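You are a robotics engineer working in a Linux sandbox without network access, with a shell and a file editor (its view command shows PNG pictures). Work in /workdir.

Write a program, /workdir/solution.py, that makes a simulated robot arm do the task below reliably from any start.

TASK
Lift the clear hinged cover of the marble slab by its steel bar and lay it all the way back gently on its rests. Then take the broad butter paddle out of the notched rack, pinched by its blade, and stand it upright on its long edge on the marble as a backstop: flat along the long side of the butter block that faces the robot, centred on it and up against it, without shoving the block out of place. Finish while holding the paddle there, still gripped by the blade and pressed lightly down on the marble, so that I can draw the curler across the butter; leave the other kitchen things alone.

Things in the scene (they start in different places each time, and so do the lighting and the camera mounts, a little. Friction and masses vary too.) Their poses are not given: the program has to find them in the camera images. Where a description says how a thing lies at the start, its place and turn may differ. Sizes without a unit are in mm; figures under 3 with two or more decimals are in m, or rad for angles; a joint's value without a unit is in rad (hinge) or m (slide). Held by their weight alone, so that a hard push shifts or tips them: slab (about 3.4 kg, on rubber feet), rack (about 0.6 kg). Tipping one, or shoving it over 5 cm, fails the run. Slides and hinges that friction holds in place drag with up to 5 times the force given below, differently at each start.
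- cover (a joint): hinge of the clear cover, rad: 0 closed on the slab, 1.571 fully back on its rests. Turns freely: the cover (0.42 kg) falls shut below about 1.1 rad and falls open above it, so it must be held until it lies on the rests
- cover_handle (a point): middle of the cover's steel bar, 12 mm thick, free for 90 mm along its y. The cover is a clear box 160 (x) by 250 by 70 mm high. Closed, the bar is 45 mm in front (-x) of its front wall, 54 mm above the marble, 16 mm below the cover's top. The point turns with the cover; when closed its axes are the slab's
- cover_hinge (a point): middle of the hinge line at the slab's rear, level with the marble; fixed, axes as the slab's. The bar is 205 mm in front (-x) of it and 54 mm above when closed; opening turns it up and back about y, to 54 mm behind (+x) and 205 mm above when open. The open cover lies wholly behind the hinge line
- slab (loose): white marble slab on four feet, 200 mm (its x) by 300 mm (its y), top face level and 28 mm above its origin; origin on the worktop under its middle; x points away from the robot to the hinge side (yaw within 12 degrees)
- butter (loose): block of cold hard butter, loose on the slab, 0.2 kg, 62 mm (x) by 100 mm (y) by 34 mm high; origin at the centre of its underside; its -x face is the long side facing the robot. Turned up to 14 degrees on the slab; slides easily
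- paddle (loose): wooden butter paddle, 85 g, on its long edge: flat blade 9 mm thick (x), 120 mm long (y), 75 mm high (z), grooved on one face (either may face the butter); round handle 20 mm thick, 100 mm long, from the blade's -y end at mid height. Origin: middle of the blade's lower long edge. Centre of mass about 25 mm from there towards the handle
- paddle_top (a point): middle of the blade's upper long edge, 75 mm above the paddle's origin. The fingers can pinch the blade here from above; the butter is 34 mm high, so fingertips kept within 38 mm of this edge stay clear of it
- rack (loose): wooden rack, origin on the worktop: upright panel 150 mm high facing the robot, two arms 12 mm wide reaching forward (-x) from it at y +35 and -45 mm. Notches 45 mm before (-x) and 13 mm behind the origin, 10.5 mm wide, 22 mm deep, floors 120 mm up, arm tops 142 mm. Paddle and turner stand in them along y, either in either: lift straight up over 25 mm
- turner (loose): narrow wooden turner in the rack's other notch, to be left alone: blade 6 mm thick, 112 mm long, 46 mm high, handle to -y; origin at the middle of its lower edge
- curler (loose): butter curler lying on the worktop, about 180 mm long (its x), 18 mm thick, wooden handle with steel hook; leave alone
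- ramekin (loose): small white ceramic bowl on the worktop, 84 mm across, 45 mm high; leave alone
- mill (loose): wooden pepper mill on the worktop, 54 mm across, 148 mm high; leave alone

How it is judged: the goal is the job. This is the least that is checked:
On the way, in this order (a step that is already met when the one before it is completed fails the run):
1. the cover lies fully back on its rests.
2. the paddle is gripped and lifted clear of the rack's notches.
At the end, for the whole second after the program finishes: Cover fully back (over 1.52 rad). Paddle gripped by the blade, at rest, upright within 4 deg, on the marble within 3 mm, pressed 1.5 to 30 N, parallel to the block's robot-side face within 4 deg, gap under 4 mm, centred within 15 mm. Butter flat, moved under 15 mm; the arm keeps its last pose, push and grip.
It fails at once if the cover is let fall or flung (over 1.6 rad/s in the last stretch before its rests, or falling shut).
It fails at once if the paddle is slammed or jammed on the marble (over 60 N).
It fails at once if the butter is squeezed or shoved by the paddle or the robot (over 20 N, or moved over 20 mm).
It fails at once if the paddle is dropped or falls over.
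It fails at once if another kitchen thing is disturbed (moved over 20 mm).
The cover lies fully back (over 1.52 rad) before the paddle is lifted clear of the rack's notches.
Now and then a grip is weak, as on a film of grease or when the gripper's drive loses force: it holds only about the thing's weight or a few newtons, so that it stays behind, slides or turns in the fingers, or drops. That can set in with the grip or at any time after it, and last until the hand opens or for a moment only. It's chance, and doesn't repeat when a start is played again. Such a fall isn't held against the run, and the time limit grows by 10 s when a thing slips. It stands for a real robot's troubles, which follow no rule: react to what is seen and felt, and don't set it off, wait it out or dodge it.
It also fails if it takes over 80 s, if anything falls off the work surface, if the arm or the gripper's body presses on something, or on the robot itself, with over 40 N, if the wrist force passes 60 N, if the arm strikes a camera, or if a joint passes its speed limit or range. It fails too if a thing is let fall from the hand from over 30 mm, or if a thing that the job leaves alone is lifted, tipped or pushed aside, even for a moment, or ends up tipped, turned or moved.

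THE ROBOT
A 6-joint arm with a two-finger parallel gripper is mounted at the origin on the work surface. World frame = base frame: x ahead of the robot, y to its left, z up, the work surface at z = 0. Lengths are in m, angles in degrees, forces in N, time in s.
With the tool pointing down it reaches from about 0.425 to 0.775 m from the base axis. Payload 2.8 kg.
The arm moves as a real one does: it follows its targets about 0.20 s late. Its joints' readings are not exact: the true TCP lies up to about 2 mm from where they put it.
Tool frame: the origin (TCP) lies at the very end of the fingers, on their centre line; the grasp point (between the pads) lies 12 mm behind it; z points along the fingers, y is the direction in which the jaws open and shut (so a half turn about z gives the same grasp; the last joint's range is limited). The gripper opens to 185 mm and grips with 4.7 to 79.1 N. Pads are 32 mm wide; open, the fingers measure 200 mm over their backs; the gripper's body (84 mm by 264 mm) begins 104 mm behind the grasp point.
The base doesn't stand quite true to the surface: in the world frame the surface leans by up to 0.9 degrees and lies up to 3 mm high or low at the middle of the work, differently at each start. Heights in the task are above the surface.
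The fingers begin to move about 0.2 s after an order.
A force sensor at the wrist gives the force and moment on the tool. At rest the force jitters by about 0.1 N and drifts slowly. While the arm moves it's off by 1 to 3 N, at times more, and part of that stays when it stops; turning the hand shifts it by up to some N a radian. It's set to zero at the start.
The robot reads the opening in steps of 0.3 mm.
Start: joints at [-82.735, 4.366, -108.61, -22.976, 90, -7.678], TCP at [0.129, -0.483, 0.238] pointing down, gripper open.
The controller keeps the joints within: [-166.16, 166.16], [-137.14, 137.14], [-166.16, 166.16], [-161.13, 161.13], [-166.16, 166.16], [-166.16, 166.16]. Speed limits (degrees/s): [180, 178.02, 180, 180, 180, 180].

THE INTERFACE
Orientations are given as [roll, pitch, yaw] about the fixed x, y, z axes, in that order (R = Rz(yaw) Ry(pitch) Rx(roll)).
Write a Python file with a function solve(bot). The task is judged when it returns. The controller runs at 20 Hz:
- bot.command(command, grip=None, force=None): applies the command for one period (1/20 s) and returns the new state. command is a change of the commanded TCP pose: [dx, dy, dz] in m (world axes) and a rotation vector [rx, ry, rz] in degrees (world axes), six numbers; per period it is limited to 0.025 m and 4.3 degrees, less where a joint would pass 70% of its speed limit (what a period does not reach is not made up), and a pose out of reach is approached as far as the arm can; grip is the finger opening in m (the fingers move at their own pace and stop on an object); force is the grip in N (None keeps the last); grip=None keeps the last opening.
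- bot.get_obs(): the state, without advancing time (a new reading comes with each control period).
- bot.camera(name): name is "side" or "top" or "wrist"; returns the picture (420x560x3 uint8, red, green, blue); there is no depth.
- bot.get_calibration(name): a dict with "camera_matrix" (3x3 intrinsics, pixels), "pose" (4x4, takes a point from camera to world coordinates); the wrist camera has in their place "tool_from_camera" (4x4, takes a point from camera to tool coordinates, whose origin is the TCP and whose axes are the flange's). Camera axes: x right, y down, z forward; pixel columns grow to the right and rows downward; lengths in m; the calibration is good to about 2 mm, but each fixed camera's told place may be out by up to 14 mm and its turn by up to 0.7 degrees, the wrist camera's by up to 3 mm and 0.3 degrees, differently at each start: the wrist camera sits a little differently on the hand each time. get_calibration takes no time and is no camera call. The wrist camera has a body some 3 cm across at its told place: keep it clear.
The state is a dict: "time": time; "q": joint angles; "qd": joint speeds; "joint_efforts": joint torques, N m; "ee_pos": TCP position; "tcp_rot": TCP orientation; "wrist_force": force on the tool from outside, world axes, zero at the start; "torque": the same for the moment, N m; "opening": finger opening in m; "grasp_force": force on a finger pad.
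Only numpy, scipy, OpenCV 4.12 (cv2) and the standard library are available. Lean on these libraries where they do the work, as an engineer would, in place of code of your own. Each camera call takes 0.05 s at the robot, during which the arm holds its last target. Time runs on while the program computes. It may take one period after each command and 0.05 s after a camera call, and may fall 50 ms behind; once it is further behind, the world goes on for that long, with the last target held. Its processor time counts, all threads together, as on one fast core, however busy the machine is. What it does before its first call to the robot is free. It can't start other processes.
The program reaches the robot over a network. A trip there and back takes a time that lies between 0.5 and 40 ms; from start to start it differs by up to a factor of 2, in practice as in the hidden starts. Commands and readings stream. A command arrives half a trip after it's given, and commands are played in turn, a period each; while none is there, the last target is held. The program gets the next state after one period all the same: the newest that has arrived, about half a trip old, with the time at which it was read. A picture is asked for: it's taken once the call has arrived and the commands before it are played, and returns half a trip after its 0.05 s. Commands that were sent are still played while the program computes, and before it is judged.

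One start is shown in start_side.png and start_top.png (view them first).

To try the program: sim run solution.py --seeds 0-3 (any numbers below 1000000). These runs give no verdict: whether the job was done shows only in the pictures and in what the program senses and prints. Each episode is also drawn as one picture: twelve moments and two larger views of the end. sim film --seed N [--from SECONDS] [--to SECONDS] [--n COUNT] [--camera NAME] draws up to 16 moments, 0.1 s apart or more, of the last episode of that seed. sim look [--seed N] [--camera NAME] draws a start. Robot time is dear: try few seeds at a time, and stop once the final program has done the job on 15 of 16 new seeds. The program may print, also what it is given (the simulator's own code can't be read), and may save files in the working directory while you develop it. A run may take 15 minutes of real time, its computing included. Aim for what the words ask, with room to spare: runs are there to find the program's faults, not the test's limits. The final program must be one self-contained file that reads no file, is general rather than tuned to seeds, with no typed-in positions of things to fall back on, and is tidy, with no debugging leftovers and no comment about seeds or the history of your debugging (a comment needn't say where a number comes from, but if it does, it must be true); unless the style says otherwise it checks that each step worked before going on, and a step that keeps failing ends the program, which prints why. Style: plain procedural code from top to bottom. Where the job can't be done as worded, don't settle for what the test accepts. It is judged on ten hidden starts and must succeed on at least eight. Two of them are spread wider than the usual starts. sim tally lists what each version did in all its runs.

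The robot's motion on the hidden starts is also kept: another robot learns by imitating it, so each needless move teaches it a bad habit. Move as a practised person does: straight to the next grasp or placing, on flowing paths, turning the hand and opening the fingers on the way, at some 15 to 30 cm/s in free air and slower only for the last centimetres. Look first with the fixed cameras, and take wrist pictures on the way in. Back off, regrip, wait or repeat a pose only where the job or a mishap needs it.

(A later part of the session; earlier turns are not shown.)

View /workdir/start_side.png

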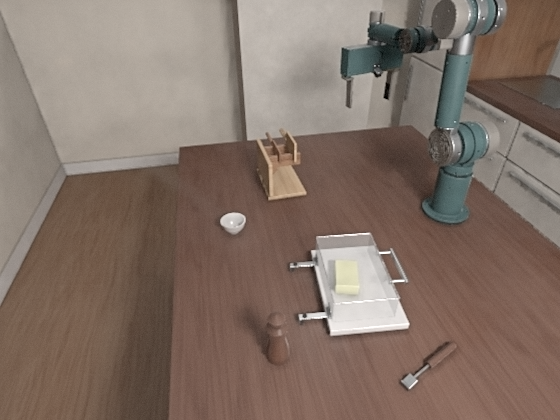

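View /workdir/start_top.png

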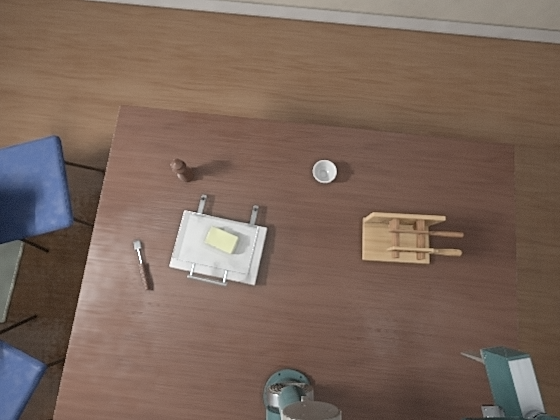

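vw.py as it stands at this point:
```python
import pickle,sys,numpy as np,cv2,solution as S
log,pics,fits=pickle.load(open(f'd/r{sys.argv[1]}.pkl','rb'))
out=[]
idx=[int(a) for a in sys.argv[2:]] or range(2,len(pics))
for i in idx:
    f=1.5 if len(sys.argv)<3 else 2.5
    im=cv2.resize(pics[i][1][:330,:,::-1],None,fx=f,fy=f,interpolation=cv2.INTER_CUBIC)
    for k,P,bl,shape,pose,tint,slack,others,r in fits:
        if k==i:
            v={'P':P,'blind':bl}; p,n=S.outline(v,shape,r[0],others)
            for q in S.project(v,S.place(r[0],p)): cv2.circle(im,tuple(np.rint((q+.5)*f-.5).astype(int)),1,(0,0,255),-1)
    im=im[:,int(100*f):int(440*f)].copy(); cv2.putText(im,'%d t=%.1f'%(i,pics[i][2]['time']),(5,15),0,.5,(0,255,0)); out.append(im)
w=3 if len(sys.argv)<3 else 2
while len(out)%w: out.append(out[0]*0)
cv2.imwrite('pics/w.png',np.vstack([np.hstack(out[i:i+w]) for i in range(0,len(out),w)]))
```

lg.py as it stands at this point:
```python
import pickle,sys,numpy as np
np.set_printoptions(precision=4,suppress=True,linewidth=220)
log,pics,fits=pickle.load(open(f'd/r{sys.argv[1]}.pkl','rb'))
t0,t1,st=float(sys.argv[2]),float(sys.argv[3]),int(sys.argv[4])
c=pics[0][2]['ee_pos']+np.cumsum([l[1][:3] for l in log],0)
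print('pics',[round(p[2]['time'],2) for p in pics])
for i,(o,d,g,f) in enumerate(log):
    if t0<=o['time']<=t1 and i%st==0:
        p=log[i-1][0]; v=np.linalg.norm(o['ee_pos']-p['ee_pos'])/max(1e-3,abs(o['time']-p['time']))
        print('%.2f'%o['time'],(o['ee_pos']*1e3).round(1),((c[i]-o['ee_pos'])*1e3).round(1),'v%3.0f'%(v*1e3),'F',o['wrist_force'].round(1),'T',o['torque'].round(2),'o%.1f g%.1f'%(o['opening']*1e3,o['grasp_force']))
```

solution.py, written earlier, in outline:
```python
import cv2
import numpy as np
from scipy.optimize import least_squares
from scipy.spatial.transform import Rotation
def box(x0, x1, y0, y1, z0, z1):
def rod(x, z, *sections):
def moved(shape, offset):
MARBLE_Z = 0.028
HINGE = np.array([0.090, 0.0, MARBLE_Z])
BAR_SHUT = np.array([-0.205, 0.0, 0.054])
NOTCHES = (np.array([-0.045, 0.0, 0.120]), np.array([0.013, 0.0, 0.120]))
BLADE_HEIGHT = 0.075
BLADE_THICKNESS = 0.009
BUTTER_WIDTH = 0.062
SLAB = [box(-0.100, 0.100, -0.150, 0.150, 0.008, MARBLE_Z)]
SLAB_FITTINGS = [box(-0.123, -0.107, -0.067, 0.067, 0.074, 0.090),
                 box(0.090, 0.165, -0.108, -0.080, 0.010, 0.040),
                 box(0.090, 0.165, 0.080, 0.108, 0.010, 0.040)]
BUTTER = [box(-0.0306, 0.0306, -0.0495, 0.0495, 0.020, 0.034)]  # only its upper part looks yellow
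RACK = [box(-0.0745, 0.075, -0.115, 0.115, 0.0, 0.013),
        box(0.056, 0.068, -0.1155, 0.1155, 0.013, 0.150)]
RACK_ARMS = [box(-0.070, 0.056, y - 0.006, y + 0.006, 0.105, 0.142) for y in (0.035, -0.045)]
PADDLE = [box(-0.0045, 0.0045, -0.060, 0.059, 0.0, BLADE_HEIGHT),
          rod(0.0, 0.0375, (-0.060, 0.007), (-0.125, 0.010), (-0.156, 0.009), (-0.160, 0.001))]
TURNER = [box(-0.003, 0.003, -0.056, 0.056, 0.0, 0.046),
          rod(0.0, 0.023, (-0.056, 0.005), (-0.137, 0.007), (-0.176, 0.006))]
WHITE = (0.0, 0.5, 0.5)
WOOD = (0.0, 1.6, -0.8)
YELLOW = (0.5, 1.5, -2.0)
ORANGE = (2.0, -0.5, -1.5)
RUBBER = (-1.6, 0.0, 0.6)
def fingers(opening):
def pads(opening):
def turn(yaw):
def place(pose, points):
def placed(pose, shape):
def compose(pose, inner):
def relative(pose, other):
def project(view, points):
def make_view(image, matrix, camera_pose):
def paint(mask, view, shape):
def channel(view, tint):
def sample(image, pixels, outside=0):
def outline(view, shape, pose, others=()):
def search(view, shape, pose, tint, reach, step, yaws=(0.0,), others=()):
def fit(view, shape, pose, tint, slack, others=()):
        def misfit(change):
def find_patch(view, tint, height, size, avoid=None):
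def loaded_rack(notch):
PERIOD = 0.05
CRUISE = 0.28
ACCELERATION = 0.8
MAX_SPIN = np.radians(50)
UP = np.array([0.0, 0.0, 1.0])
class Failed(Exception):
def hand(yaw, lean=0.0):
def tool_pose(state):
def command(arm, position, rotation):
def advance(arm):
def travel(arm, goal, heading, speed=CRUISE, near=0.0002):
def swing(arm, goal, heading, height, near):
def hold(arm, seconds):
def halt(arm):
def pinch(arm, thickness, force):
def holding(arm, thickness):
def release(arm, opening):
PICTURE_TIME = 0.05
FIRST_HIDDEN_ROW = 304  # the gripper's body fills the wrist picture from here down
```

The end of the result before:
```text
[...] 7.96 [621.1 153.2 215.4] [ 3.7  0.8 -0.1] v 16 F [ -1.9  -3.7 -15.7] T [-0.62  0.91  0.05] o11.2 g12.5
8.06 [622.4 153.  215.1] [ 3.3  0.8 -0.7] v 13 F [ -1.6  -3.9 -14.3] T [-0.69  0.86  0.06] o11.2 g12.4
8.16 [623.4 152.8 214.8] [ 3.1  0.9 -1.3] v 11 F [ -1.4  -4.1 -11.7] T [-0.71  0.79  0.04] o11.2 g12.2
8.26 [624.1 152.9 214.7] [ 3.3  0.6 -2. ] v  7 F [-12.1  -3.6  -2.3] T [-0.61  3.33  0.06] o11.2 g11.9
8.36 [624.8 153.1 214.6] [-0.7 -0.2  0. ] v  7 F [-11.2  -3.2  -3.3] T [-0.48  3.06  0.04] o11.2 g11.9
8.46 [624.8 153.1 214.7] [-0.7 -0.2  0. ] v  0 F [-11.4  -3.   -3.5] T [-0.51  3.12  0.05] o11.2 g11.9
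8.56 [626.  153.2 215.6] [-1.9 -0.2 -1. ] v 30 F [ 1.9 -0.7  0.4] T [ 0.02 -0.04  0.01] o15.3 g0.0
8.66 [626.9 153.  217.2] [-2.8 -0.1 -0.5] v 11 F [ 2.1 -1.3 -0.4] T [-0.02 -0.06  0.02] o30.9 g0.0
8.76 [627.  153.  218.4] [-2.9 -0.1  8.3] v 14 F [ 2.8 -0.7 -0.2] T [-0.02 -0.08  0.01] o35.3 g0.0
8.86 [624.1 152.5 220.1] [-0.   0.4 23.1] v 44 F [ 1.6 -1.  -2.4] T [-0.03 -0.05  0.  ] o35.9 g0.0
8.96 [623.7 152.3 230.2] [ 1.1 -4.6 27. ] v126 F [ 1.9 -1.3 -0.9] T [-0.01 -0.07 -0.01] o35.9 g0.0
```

```bash
cd /workdir; python3 vw.py 2 2 3 4 5; cat > t4.py <<'E'
from solution import *
import pickle
np.set_printoptions(precision=4,suppress=True,linewidth=200)
log,pics,fits=pickle.load(open('d/r1.pkl','rb'))
for k,P,bl,shape,pose,tint,slack,others,r in fits:
    if tint==YELLOW and k>2:
        v={'P':P,'blind':bl,'image':pics[k][1].astype(np.float32)}
        s=np.array([0.4856,0.1811,0.0011,-0.1921]); s=search(v,SLAB,s,WHITE,.008,.002)
        print(k,pics[k][2]['ee_pos'],pics[k][2]['tcp_rot'],fit(v,SLAB,s,WHITE,[.02,.02,.02,.05],placed(s,SLAB_FITTINGS)),fit(v,BUTTER,r[0],YELLOW,[.02,.02,.02,.05]))
E
python3 t4.py; python3 lg.py 1 15 19 3; sim film --seed 0 --from 19 --to 20 --n 1 --camera side
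```

View /workdir/pics/w.png

```text
6 [0.4588 0.1726 0.1841] [-179.5087    0.0547  -94.187 ] (array([ 0.4838,  0.1809,  0.0003, -0.187 ]), np.float64(0.9912280701754386)) (array([ 0.5066,  0.1952,  0.0332, -0.0657]), np.float64(0.9701492537313433))
7 [0.4704 0.1729 0.0877] [179.9806  -0.0915 -94.0145] (array([ 0.4831,  0.1807,  0.0001, -0.1872]), np.float64(1.0)) (array([ 0.5076,  0.1933,  0.0292, -0.0655]), np.float64(0.9137931034482759))
pics [0.0, 0.05, 3.41, 10.26, 11.81, 12.31, 14.97, 18.37]
15.17 [456.8 174.  153.7] [ -1.7   2.  -23.9] v105 F [ 1.1  0.  -1.1] T [-0.02 -0.04 -0.01] o9.0 g25.0
15.32 [458.4 174.6 139.9] [  0.7   0.4 -24.5] v 93 F [ 1.2 -0.7 -0.9] T [-0.02 -0.04  0.  ] o9.0 g25.0
15.47 [461.2 175.3 125.5] [  1.8  -1.2 -24.5] v 99 F [ 1.6 -0.5 -0.8] T [-0.01 -0.03 -0.01] o9.0 g25.0
15.62 [464.5 175.5 111.1] [  0.6  -1.9 -18. ] v 97 F [ 2.7 -0.6 -0.6] T [-0.   -0.06  0.  ] o9.0 g25.0
15.77 [466.  174.6 100.2] [-0.8 -1.  -9.4] v 61 F [ 2.  -0.6 -1.1] T [-0.02 -0.07  0.01] o9.0 g25.0
15.92 [465.8 173.8  94.4] [-0.5 -0.2 -5.8] v 30 F [ 1.9 -0.4 -1.1] T [-0.   -0.06  0.  ] o9.0 g25.0
16.07 [465.7 173.5  91. ] [-0.4  0.1 -4.7] v 20 F [ 1.9 -0.7 -0.8] T [-0.02 -0.04  0.  ] o9.0 g25.0
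16.22 [465.6 173.3  88.2] [-0.2  0.3 -4.1] v 18 F [ 1.7 -0.6 -0.7] T [-0.02 -0.05 -0.  ] o9.0 g25.0
16.37 [467.6 173.6  87.7] [-1.2 -0.1 -4.2] v 15 F [-1.1 -2.2 15.6] T [0.04 0.74 0.04] o9.0 g25.0
16.52 [468.7 173.7  87.6] [-1.3 -0.3 -3.6] v  4 F [-3.2 -1.3 26. ] T [-0.02  1.41  0.02] o9.0 g25.1
16.67 [468.7 173.7  87.6] [-0.6 -0.5 -3. ] v  0 F [-3.4  0.4 27.5] T [ 0.41  1.51 -0.01] o9.0 g25.1
16.82 [469.2 173.6  87.7] [-0.4 -0.5 -2.6] v  5 F [-1.6  0.7 17.6] T [0.52 0.99 0.05] o9.0 g25.0
16.97 [469.6 173.4  87.7] [-0.3 -0.5 -2.1] v  2 F [-0.4  1.6 14.4] T [0.84 0.56 0.03] o9.0 g25.0
17.12 [469.7 173.2  87.7] [-0.1 -0.3 -1.5] v  1 F [ 0.8  1.8 12.1] T [0.86 0.25 0.03] o9.0 g25.0
17.27 [469.9 173.   87.7] [ 0.1 -0.1 -1. ] v  2 F [ 0.8  1.6 10.9] T [0.88 0.2  0.02] o9.0 g25.0
17.42 [470.  172.9  87.7] [ 0.3  0.  -0.6] v  1 F [ 0.7  1.4 10.1] T [0.88 0.23 0.02] o9.0 g25.0
17.57 [470.1 172.9  87.7] [ 0.5  0.1 -0.3] v  1 F [0.3 1.3 9.7] T [0.86 0.31 0.02] o9.0 g25.0
17.72 [470.2 172.9  87.7] [0.7 0.2 0. ] v  1 F [-0.3  1.   9.8] T [0.8  0.42 0.03] o9.0 g25.0
17.87 [470.2 172.9  87.7] [0.9 0.3 0.3] v  1 F [-0.2  0.5  9.4] T [0.75 0.42 0.03] o9.0 g25.0
18.02 [470.3 172.9  87.8] [1.  0.4 0.6] v  1 F [-0.1  0.2  8.4] T [0.67 0.35 0.04] o9.0 g25.0
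18.17 [470.3 172.9  87.7] [1.1 0.5 0.8] v  1 F [ 0.2 -0.2  7.9] T [0.54 0.33 0.05] o9.0 g25.0
18.32 [470.4 172.9  87.8] [1.3 0.6 0.9] v  1 F [ 0.3 -0.6  7.3] T [0.5  0.31 0.06] o9.0 g25.0
18.52 [470.5 172.9  87.8] [1.3 0.6 0.9] v  0 F [ 0.3 -0.7  6.5] T [0.47 0.32 0.07] o9.0 g25.0
18.67 [470.5 172.9  87.8] [1.3 0.6 0.9] v  0 F [ 0.1 -0.7  6.4] T [0.46 0.32 0.06] o9.0 g25.0
18.82 [470.5 172.9  87.8] [1.3 0.6 0.9] v  1 F [ 0.2 -0.6  6.4] T [0.48 0.33 0.07] o9.0 g25.0
18.97 [470.5 172.9  87.8] [1.2 0.6 0.9] v  0 F [ 0.  -0.5  6.4] T [0.47 0.32 0.07] o9.0 g25.0
picture: /workdir/pics/part_0_0.png
```

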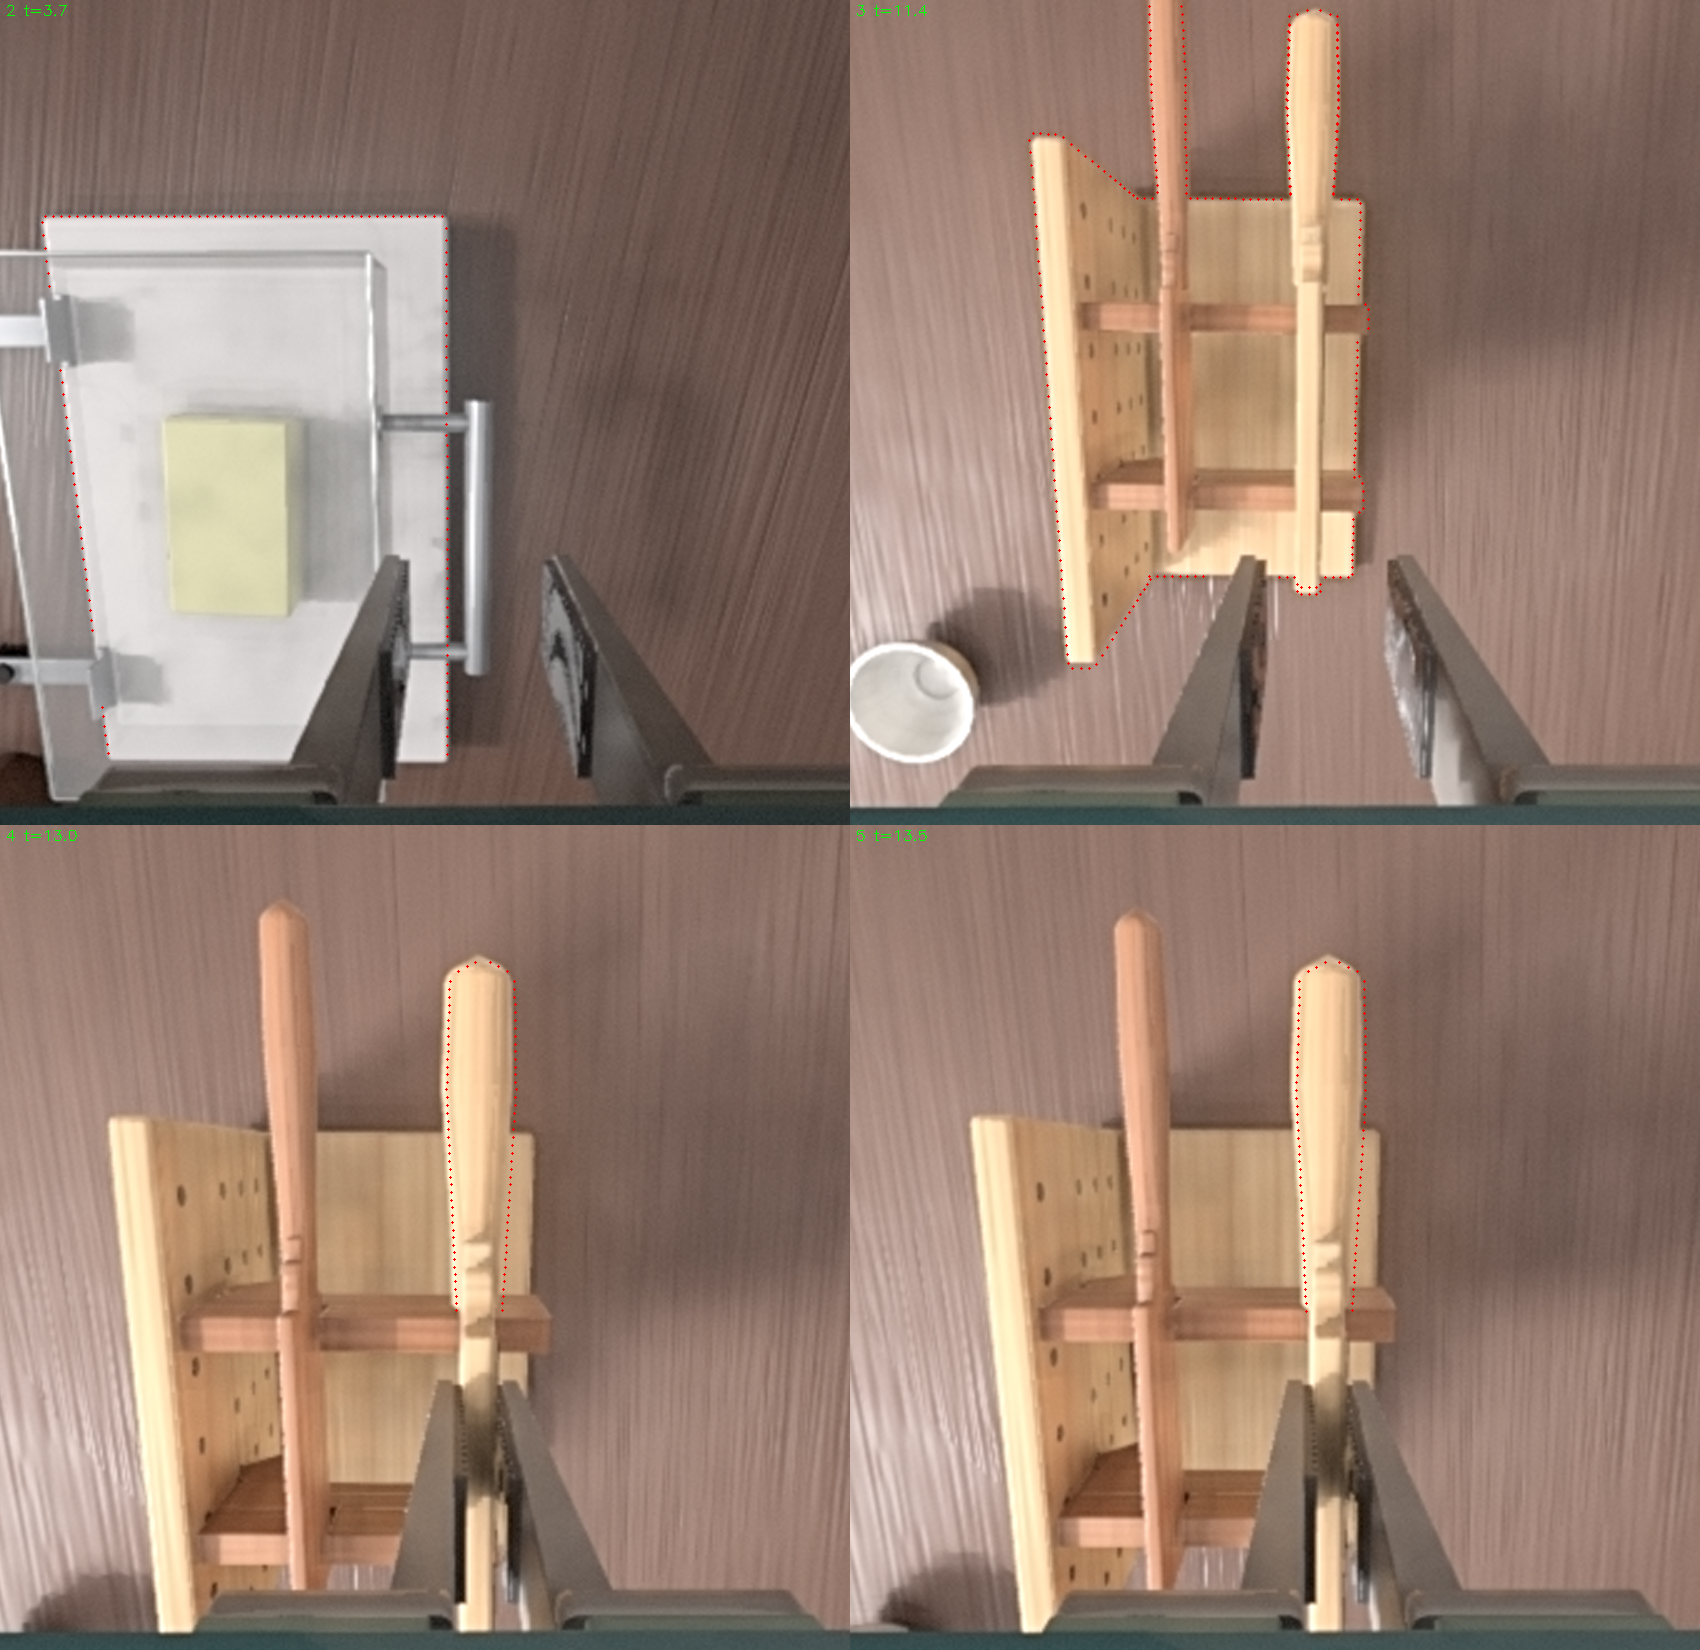

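```bash
cd /workdir; python3 -c "
import cv2
im=cv2.imread('pics/part_0_0.png');print(im.shape)
h,w=im.shape[:2]
c=im[int(h*.25):int(h*.8),int(w*.42):int(w*.78)]
cv2.imwrite('pics/z.png',cv2.resize(c,None,fx=1100/c.shape[0],fy=1100/c.shape[0],interpolation=cv2.INTER_CUBIC))"; python3 lg.py 1 11.2 13 1
```

View /workdir/pics/z.png

```text
(450, 1200, 3)
pics [0.0, 0.05, 3.41, 10.26, 11.81, 12.31, 14.97, 18.37]
11.21 [ 663.5 -167.1  198.6] [ -1.9   0.3 -23.8] v121 F [ 1.9 -0.3 -0.4] T [-0.03 -0.08 -0.  ] o35.9 g0.0
11.26 [ 663.3 -167.1  192.7] [ -1.7   0.3 -20.6] v119 F [ 2.  -1.4  0.1] T [-0.04 -0.08 -0.01] o35.9 g0.0
11.31 [ 662.9 -167.   187.1] [ -1.4   0.2 -15.8] v111 F [ 2.1 -1.4 -0.3] T [-0.03 -0.08  0.01] o35.9 g0.0
11.36 [ 662.6 -166.9  182.4] [ -1.1   0.1 -10.7] v 95 F [ 2.1 -1.2 -0.5] T [-0.03 -0.08  0.01] o35.9 g0.0
11.41 [ 662.3 -166.8  178.6] [-0.7 -0.  -6.9] v 76 F [ 2.5 -1.5 -1.3] T [-0.02 -0.08  0.  ] o35.9 g0.0
11.46 [ 662.  -166.8  176.1] [-0.4  0.  -4.4] v 50 F [ 2.5 -1.1 -0.9] T [-0.03 -0.07 -0.01] o35.9 g0.0
11.51 [ 661.9 -166.9  174.8] [-0.4  0.1 -3.1] v 26 F [ 2.3 -0.9 -0.8] T [-0.02 -0.08  0.  ] o35.9 g0.0
11.56 [ 662.  -167.   174.2] [-0.5  0.2 -2.6] v 12 F [ 2.1 -1.   0. ] T [-0.02 -0.08 -0.  ] o35.9 g0.0
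11.61 [ 662.1 -167.2  174. ] [-0.5  0.4 -0.3] v  6 F [ 2.2 -1.   0. ] T [-0.03 -0.09  0.01] o31.8 g0.0
11.66 [ 662.1 -167.2  173.8] [-0.5  0.4  0.4] v  3 F [ 2.2 -1.   0.2] T [-0.02 -0.07 -0.  ] o24.3 g0.0
11.71 [ 662.1 -167.2  173.9] [-0.5  0.4  0.4] v  1 F [ 2.3 -0.9  0.4] T [-0.03 -0.08  0.01] o15.6 g0.0
11.76 [ 662.  -167.3  173.8] [-0.4  0.5  0.4] v  2 F [-0.2 -0.5 -0.5] T [0.04 0.44 0.06] o9.0 g24.9
11.81 [ 662.  -167.3  173.8] [-0.5  0.5  0.4] v  1 F [ 2.  -0.8 -0.5] T [-0.02 -0.05 -0.02] o9.0 g24.9
11.91 [ 662.  -167.3  173.8] [-0.4  0.5  0.4] v  0 F [ 2.3 -0.9 -0.5] T [-0.03 -0.08  0.  ] o9.0 g24.9
11.96 [ 662.  -167.3  173.8] [-0.4  0.5  2.4] v  1 F [ 2.7 -1.   0.6] T [-0.07 -0.18  0.  ] o9.0 g24.9
12.01 [ 661.8 -167.3  173.7] [-0.2  0.5  5.5] v  3 F [ 3.7 -1.6  4.3] T [-0.16 -0.48 -0.  ] o9.0 g24.9
12.06 [ 661.5 -167.2  173.8] [0.1 0.4 8.5] v  6 F [ 4.  -1.3  4.6] T [-0.18 -0.5  -0.02] o9.0 g25.0
12.11 [ 660.6 -166.9  173.8] [ 1.   0.1 11.4] v 19 F [ 5.4 -1.5 -1.7] T [-0.21 -0.87 -0.04] o9.0 g25.0
12.16 [ 659.9 -166.6  174.8] [ 1.7 -0.2 13.4] v 24 F [ 3.2 -0.9 -2.5] T [-0.1  -0.4  -0.03] o9.0 g25.0
12.21 [ 659.9 -166.6  177.2] [ 1.7 -0.2 13.9] v 48 F [ 2.5 -1.3 -1.3] T [-0.06 -0.19 -0.  ] o9.0 g24.9
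12.26 [ 660.2 -166.7  180.6] [ 1.4 -0.1 11.4] v 68 F [ 2.1 -0.2 -1.3] T [-0.02 -0.07  0.  ] o9.0 g24.9
12.31 [ 660.8 -166.9  184.4] [0.8 0.1 7.3] v 77 F [ 2.3 -0.9 -0.6] T [-0.02 -0.08  0.  ] o9.0 g24.9
12.42 [ 661.5 -167.2  189.9] [0.1 0.4 1.7] v 52 F [ 0.3 -0.3 -0.8] T [0.06 0.39 0.04] o9.0 g24.9
12.47 [ 661.4 -167.2  190.9] [0.1 0.4 2.8] v 19 F [ 1.  -0.3 -0.9] T [0.04 0.29 0.03] o9.0 g24.9
12.52 [ 661.4 -167.2  191.4] [0.2 0.4 6.2] v 11 F [ 2.3 -0.6 -1.3] T [-0.03 -0.04  0.01] o9.0 g24.9
12.57 [ 661.3 -167.1  192.2] [ 0.3  0.3 11.5] v 15 F [ 2.3 -0.4 -1.5] T [-0.02 -0.08  0.  ] o9.0 g24.9
12.62 [ 661.  -167.   193.7] [ 0.6  0.2 18. ] v 31 F [ 2.1 -0.7 -1.6] T [-0.03 -0.07 -0.  ] o9.0 g24.9
12.67 [ 660.8 -166.9  196.7] [ 0.8  0.1 25. ] v 59 F [ 1.8 -1.1 -2.3] T [-0.03 -0.07 -0.  ] o9.0 g24.9
12.72 [ 660.7 -166.9  201.5] [ 0.8  0.1 29.6] v 97 F [ 1.8 -1.2 -2.4] T [-0.03 -0.08  0.01] o9.0 g24.9
12.77 [ 660.9 -167.   208.1] [ 0.7  0.2 31.2] v132 F [ 1.8 -0.9 -1.7] T [-0.03 -0.09  0.  ] o9.0 g24.9
12.82 [ 661.2 -167.1  216. ] [-0.6  1.8 30.4] v159 F [ 1.8 -1.2 -1.5] T [-0.03 -0.08 -0.  ] o9.0 g24.9
12.87 [ 661.6 -167.2  224.6] [-2.8  5.  28.2] v170 F [ 2.1 -1.  -0.9] T [-0.03 -0.1   0.01] o9.0 g24.9
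12.92 [ 661.6 -167.2  232.9] [-5.5  9.4 25. ] v167 F [ 2.7 -1.4 -0.8] T [-0.04 -0.13 -0.01] o9.0 g24.9
12.97 [ 660.9 -167.   240.6] [-8.4 15.1 21.6] v155 F [ 3.2 -1.4  0.4] T [-0.06 -0.13  0.  ] o9.0 g24.9
```

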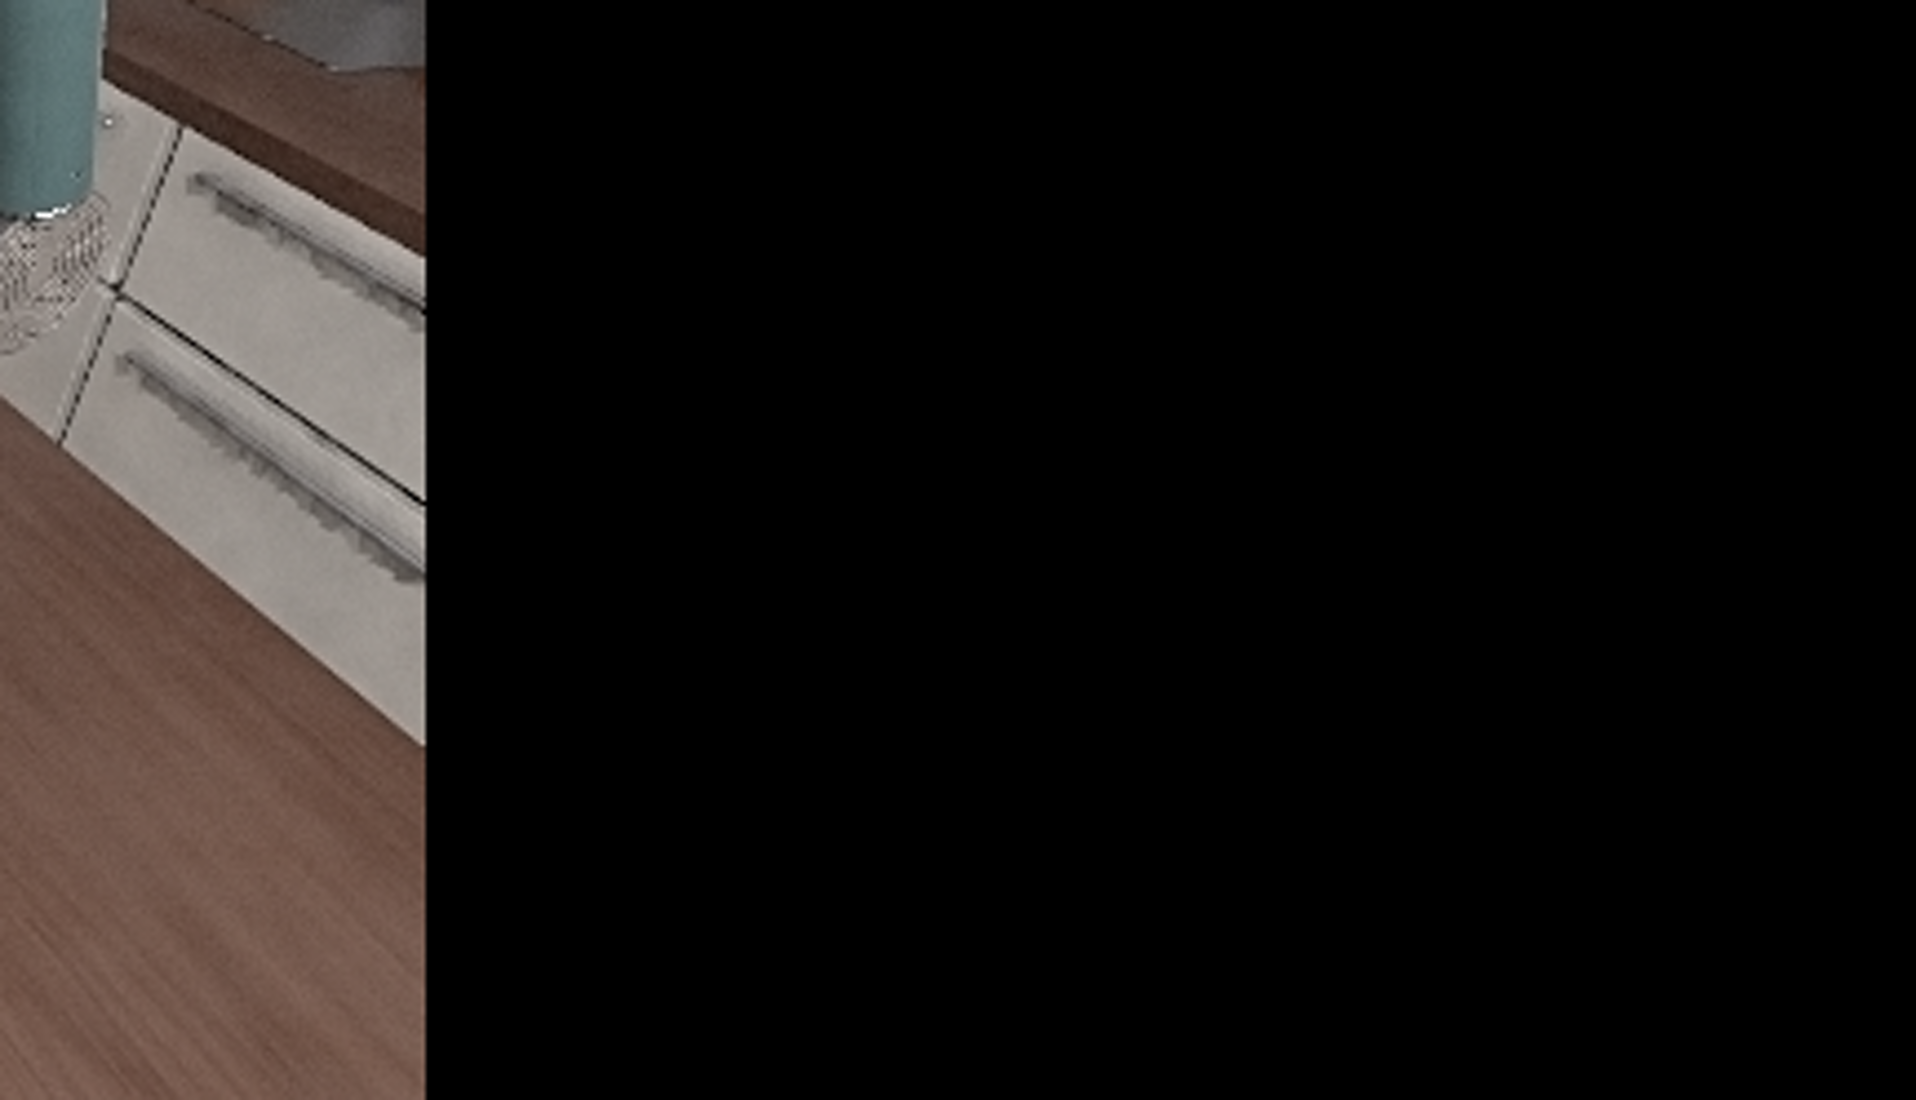

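```bash
cd /workdir; python3 -c "
import cv2
im=cv2.imread('pics/part_0_0.png')
c=im[140:340,260:440]
cv2.imwrite('pics/z.png',cv2.resize(c,None,fx=6,fy=6,interpolation=cv2.INTER_CUBIC))"
```

View /workdir/pics/z.png

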